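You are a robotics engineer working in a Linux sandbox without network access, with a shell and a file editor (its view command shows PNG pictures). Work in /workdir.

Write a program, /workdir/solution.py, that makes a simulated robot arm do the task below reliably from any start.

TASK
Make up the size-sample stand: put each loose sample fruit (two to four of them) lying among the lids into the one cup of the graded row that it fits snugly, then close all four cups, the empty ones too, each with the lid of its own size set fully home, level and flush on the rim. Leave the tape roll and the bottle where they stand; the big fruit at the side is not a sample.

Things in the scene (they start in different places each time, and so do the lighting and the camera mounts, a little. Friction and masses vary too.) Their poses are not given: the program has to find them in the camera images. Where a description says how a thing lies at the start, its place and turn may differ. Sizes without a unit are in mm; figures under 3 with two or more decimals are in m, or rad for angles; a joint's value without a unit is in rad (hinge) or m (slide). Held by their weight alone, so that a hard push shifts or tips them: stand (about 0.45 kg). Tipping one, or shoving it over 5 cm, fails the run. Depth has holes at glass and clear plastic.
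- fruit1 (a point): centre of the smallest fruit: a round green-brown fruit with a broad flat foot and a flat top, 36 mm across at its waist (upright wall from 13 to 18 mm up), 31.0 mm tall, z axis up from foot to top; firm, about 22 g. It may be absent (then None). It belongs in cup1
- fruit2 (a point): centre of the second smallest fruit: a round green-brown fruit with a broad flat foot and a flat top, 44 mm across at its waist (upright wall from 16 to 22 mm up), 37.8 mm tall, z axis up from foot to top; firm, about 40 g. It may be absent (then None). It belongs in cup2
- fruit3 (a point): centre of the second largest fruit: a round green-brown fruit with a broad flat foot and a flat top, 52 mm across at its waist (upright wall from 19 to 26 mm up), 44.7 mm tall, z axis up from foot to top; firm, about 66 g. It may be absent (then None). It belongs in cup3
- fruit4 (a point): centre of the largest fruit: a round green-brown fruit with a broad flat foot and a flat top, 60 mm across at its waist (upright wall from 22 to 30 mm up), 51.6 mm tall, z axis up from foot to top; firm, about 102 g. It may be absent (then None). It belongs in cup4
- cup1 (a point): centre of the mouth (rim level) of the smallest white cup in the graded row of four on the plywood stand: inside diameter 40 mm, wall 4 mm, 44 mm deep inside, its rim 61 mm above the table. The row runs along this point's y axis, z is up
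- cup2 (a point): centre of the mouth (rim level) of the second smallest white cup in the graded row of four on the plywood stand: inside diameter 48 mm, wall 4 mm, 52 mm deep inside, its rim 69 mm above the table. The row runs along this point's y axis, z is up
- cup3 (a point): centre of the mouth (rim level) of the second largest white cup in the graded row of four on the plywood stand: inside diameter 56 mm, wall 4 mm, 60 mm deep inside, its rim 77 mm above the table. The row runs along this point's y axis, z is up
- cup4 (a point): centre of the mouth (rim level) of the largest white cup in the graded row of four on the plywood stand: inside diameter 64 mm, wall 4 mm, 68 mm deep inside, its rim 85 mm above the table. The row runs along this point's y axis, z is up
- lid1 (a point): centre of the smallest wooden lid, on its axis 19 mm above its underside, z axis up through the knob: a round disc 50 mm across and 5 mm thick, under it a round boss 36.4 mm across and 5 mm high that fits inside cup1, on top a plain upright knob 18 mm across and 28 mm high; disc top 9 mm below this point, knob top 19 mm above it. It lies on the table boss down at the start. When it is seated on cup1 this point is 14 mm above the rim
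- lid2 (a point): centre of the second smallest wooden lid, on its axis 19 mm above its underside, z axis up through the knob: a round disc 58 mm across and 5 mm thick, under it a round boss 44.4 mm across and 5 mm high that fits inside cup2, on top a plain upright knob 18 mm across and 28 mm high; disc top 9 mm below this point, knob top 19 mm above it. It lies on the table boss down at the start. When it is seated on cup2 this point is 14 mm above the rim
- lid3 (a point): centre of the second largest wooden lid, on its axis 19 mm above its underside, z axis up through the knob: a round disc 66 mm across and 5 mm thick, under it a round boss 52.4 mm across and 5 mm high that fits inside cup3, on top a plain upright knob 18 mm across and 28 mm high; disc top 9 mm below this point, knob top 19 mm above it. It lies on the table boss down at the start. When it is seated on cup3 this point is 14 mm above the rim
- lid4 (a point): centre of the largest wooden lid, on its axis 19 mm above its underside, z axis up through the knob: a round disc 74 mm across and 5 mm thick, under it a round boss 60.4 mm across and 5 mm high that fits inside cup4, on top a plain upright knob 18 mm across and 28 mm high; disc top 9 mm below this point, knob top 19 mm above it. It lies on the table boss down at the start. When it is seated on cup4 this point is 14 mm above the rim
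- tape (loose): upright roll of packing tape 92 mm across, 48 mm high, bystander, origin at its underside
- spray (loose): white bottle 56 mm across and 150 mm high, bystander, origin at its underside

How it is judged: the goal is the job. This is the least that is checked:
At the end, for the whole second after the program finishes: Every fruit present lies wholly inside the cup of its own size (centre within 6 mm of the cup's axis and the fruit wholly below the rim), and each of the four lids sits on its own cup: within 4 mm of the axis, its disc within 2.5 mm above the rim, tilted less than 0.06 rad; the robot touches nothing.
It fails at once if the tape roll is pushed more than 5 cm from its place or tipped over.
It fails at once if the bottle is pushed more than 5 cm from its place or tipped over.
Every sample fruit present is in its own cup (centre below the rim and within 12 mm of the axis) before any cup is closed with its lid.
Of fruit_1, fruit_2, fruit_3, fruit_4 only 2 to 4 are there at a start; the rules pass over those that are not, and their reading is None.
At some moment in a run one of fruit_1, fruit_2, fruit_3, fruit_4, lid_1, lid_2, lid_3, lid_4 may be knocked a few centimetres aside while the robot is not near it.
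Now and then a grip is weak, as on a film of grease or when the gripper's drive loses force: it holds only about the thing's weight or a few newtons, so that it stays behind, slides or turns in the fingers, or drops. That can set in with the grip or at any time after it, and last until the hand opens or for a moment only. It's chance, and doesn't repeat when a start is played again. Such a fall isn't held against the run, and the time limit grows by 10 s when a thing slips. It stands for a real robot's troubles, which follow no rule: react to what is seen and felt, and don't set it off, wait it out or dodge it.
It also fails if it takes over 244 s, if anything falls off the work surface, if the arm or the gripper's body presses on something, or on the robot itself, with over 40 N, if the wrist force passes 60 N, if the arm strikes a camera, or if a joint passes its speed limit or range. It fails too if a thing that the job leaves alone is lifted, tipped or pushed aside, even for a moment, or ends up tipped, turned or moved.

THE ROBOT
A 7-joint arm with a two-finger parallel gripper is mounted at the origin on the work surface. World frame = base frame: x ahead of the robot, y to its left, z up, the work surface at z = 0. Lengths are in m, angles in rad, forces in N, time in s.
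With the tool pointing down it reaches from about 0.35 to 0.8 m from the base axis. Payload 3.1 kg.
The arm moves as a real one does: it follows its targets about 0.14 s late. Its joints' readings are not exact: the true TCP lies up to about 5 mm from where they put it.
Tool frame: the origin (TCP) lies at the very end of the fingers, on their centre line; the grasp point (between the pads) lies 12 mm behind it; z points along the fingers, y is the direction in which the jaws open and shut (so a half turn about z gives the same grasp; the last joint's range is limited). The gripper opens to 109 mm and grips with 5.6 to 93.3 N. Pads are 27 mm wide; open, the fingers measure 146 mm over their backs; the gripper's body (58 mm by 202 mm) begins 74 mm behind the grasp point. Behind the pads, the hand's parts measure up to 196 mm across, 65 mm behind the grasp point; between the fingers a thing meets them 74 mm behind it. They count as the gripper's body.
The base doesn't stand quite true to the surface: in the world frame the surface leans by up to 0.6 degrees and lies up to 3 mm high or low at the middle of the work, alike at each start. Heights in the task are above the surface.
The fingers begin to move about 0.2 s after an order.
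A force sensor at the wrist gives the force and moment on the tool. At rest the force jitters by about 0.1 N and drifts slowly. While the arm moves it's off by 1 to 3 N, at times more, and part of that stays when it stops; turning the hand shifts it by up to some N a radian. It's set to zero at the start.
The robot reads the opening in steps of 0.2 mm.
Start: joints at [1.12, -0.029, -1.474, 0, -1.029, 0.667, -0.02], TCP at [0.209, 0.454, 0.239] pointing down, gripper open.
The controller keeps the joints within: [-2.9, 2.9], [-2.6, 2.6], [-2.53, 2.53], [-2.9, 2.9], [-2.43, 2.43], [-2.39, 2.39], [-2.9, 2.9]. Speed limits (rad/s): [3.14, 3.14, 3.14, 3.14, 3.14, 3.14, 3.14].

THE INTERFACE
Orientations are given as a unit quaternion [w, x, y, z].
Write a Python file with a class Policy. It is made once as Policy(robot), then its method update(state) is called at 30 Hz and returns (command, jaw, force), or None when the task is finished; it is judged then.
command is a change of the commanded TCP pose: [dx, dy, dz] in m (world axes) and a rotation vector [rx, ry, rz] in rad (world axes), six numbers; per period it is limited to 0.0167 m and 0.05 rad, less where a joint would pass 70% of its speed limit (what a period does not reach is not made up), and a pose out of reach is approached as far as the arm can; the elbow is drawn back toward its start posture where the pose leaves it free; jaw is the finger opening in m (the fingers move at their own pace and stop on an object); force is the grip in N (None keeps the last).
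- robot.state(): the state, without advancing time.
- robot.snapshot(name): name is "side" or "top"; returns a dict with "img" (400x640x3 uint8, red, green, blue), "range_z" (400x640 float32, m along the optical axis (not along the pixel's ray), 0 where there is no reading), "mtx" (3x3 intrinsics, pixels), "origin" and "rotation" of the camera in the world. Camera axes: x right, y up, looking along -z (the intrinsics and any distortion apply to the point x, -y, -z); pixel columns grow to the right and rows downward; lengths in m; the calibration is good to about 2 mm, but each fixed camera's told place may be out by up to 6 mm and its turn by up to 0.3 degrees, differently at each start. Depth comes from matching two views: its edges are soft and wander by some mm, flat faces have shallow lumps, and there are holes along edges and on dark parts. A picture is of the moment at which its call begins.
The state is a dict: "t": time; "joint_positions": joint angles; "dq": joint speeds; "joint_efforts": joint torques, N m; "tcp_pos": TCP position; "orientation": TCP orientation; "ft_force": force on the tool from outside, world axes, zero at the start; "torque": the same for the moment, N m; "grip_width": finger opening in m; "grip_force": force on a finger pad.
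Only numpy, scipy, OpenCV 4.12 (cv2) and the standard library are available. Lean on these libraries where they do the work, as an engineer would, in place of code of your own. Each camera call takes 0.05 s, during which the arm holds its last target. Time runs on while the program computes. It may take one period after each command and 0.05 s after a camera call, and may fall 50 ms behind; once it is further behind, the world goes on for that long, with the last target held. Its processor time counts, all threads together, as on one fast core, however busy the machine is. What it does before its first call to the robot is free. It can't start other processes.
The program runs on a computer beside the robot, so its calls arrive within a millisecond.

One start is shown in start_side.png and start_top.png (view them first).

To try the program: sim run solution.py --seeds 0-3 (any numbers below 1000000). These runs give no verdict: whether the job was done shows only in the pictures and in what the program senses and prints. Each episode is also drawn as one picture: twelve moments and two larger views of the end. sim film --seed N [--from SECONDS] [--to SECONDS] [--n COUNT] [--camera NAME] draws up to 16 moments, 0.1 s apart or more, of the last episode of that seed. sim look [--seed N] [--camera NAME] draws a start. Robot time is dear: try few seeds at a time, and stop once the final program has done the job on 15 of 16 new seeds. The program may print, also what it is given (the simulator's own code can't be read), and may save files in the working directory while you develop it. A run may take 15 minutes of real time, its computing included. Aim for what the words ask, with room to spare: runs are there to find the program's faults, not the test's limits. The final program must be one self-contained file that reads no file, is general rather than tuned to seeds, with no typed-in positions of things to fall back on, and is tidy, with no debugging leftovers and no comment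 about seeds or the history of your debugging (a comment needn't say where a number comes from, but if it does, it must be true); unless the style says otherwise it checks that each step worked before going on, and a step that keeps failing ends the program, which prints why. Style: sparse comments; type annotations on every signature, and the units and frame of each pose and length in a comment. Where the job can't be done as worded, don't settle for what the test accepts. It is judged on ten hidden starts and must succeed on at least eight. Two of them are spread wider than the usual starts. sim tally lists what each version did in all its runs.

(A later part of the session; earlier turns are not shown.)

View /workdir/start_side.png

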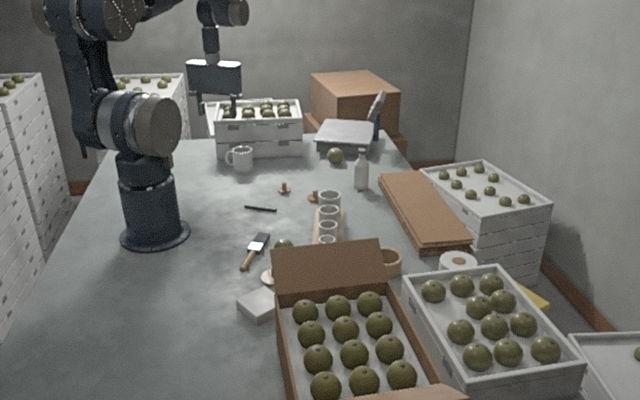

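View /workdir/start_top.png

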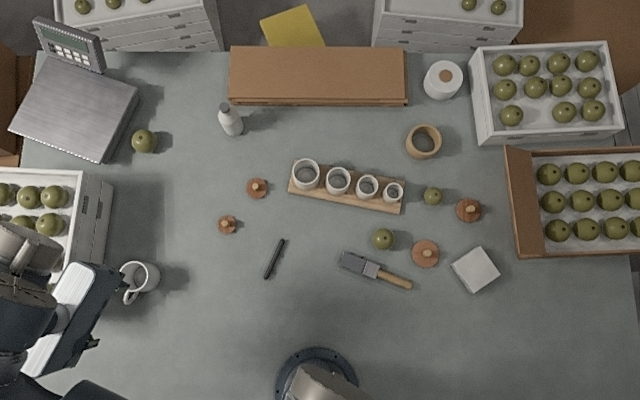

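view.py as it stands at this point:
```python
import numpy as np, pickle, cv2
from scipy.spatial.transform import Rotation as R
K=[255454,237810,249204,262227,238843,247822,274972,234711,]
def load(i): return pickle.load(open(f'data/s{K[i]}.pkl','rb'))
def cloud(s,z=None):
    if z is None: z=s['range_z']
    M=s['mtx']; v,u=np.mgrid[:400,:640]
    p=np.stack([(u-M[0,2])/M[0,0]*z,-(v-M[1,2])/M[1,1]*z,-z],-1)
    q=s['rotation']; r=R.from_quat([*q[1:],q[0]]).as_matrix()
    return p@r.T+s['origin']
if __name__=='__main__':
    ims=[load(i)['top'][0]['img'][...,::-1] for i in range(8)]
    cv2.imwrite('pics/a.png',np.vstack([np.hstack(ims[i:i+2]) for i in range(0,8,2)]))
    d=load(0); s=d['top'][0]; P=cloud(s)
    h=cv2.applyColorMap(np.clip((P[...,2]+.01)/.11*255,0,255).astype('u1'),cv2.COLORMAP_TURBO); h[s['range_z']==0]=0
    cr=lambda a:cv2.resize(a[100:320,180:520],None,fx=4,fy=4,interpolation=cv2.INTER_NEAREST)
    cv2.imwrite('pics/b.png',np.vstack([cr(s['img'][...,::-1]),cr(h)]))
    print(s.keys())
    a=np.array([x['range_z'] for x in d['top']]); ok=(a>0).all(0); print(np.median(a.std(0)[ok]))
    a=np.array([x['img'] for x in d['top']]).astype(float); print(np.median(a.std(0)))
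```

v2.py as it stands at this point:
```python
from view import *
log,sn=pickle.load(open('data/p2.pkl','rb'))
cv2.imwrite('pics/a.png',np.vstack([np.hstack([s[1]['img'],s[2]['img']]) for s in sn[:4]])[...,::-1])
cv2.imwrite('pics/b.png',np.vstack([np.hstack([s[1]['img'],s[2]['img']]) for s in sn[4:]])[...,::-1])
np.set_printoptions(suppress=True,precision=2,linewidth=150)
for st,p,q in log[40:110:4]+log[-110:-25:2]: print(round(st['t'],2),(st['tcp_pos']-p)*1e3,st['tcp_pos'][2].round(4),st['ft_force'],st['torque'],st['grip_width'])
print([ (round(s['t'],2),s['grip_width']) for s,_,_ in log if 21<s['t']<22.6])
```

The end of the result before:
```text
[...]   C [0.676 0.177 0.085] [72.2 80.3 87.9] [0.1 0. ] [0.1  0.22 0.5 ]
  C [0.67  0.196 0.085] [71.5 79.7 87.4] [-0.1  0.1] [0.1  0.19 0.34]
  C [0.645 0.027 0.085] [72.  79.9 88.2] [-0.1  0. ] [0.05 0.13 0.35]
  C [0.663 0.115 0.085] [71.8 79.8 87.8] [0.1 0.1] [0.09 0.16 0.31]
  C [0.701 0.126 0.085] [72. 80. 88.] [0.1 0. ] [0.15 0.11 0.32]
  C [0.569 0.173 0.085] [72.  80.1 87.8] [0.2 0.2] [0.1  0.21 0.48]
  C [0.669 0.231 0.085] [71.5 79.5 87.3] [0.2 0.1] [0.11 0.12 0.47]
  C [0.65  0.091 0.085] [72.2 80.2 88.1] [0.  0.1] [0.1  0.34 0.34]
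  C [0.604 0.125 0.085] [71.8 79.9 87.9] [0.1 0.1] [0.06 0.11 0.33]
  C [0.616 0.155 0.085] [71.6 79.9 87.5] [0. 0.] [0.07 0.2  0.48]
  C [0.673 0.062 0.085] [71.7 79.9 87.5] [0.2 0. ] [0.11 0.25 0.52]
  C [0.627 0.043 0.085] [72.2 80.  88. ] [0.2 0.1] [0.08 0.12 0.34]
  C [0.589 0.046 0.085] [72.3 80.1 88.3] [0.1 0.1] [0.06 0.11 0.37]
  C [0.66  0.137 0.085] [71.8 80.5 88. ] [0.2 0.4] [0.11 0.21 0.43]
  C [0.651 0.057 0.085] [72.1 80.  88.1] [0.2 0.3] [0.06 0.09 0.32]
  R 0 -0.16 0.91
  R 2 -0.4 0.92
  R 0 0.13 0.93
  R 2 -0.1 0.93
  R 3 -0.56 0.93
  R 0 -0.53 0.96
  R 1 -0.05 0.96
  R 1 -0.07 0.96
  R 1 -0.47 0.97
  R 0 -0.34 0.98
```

```bash
cd /workdir; awk '/seed/{s=$2} /  L [123]/ && ($NF>4){print s,$0}' o.txt; cat > t2.py <<'E'
exec(open('head.py').read()+open('vision.py').read())
from view import load
rows=[]
for i in (8,11,13,17,20,1):
    d=load(i); c=Camera(d['top'][0]); v=View(c,d['top'][:3])
    im=np.mean([x['img'] for x in d['top'][:3]],0,dtype='f4')
    t=np.median(im[250:330,200:440].reshape(-1,3),0); r,g,b=cv2.split(im/t); gb=cv2.GaussianBlur(v.grey,None,1.5)
    G=lambda a:np.repeat(np.clip(a,0,255)[...,None],3,2)
    rows.append(np.hstack([x[110:280,120:540] for x in(im,G((r-g)/gb*400+40),G((g-b)/gb*400+40))]))
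cv2.imwrite('pics/a.png',cv2.resize(np.vstack(rows)[...,::-1].astype('u1'),None,fx=1.55,fy=1.55))
E
python3 t2.py
```

View /workdir/pics/a.png

```text
7   L 2 [ 0.549 -0.193  0.008] 53 62.6 0.56 31 [-0. -0.  0.] 4.8
7   L 3 [ 0.367 -0.304  0.008] 63 71.0 0.56 27 [-0.   0.2  0. ] 5.1
11   L 1 [0.503 0.155 0.008] 56 60.6 0.66 28 [-0.1  0.7  0. ] 4.1
11   L 3 [ 0.506 -0.415  0.008] 66 70.4 0.62 27 [-0.1 -0.   0. ] 5.3
13   L 3 [ 0.534 -0.317  0.008] 62 70.8 0.66 28 [0.1 0.3 0. ] 5.0
13   L 3 [ 0.4   -0.382  0.008] 72 77.3 0.73 28 [0.  0.1 0. ] 5.3
14   L 3 [ 0.434 -0.442  0.008] 63 70.8 0.8 29 [0.1 0.2 0. ] 5.2
17   L 2 [ 0.501 -0.248  0.008] 50 62.7 0.89 29 [-0.1  0.1  0. ] 5.3
23   L 1 [ 0.494 -0.123  0.008] 47 54.7 0.73 30 [0.1 0.1 0. ] 5.2
```

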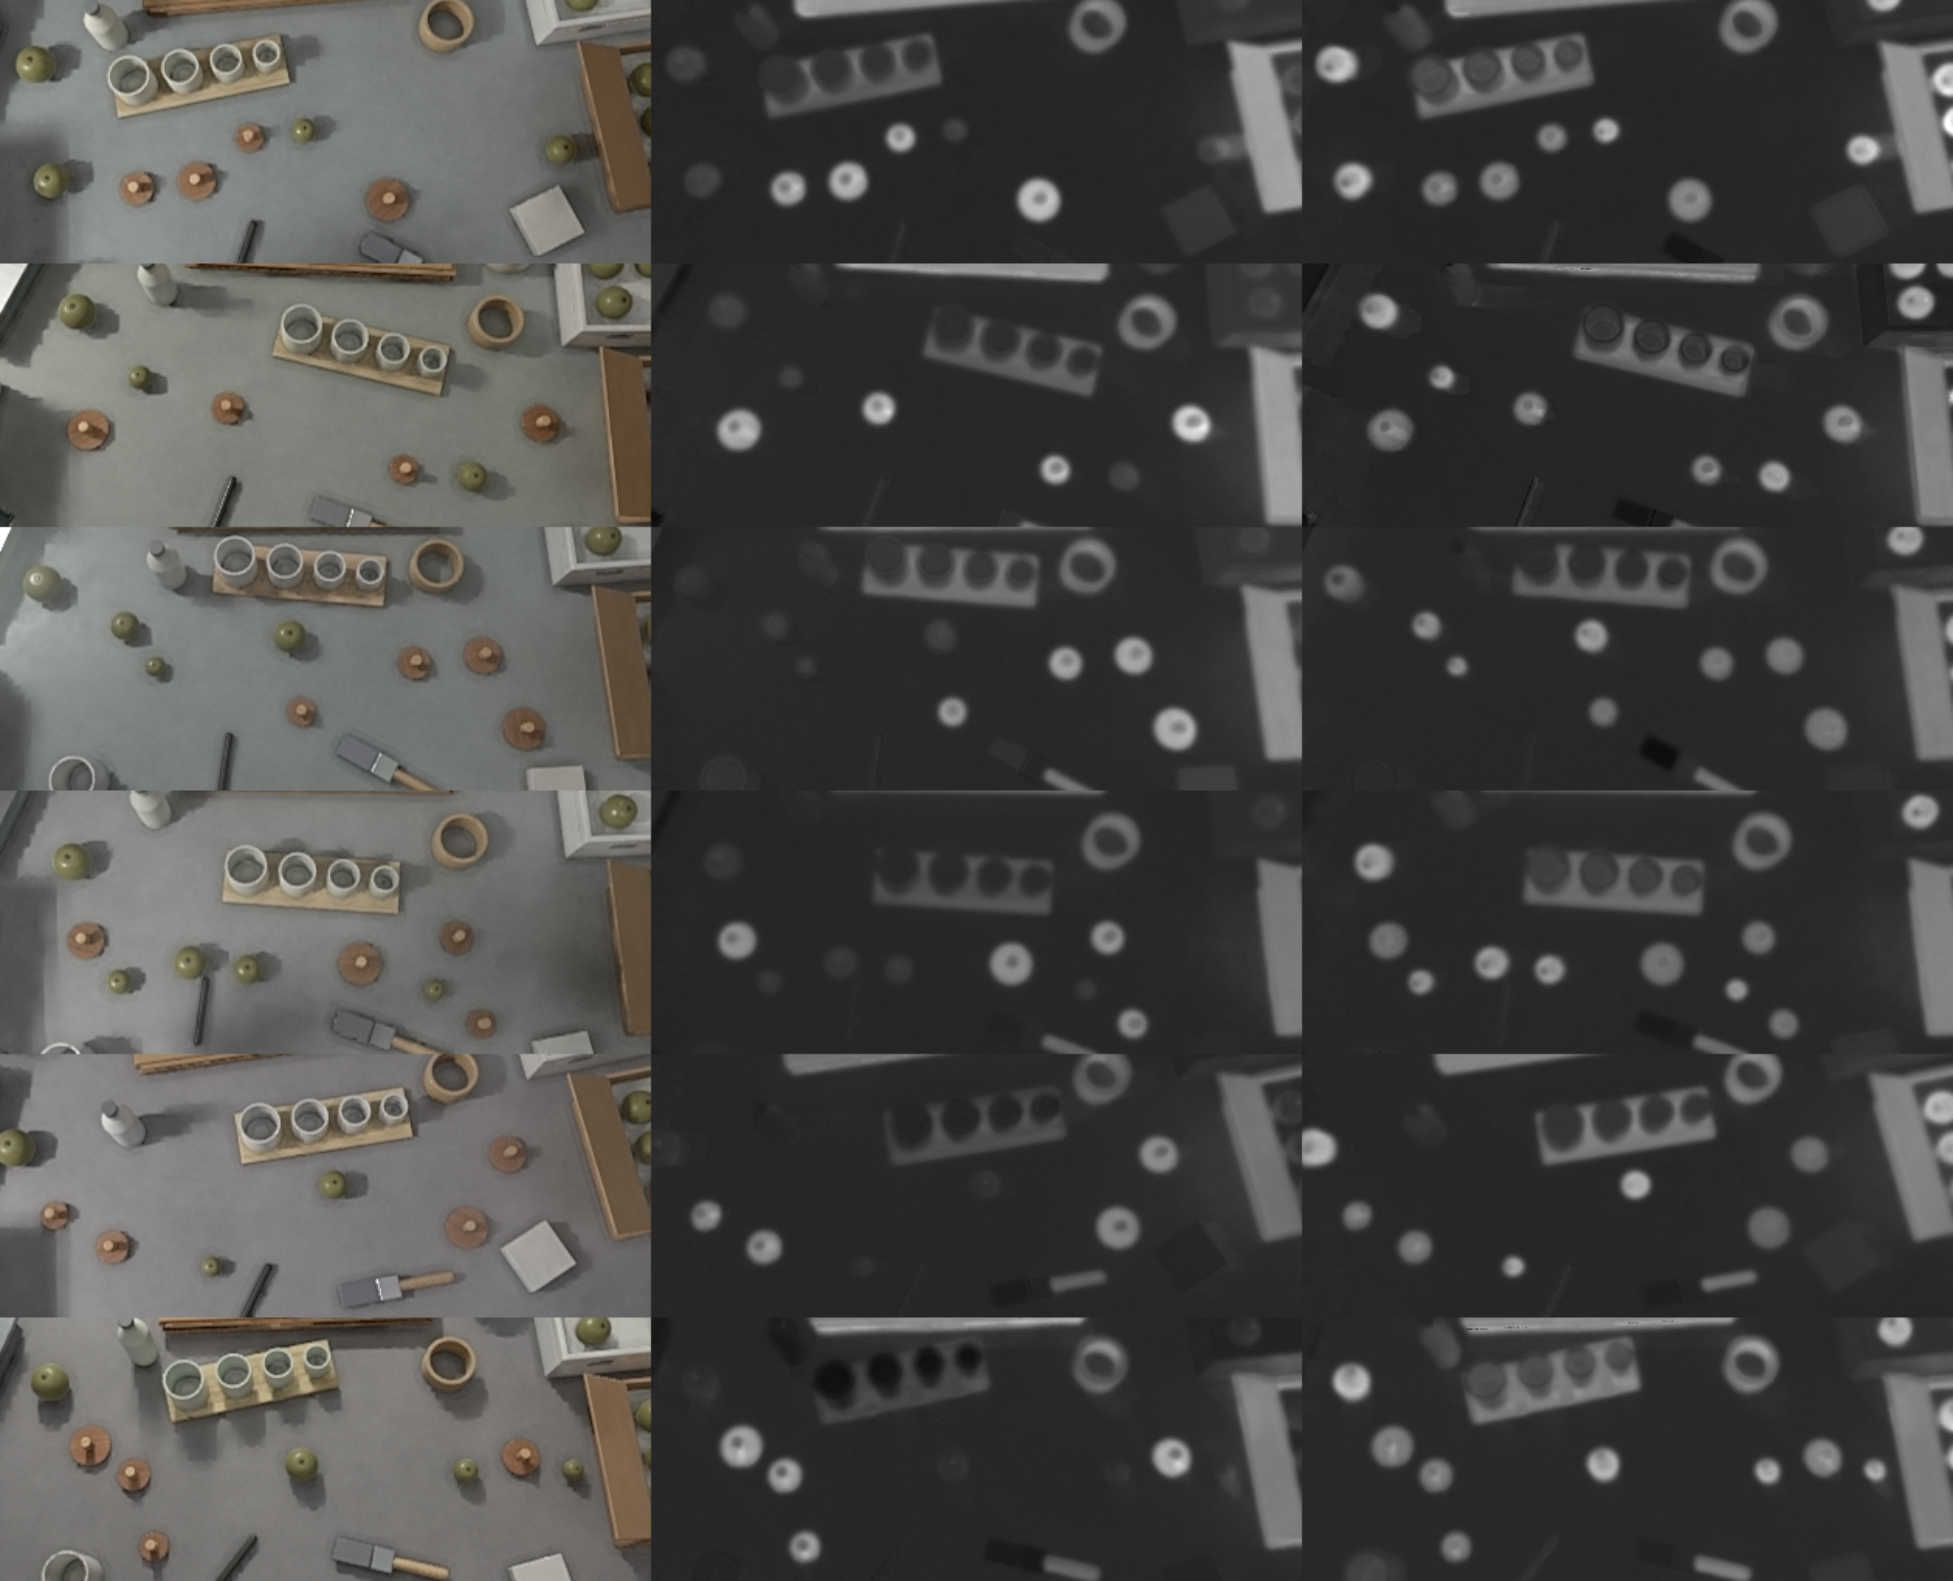

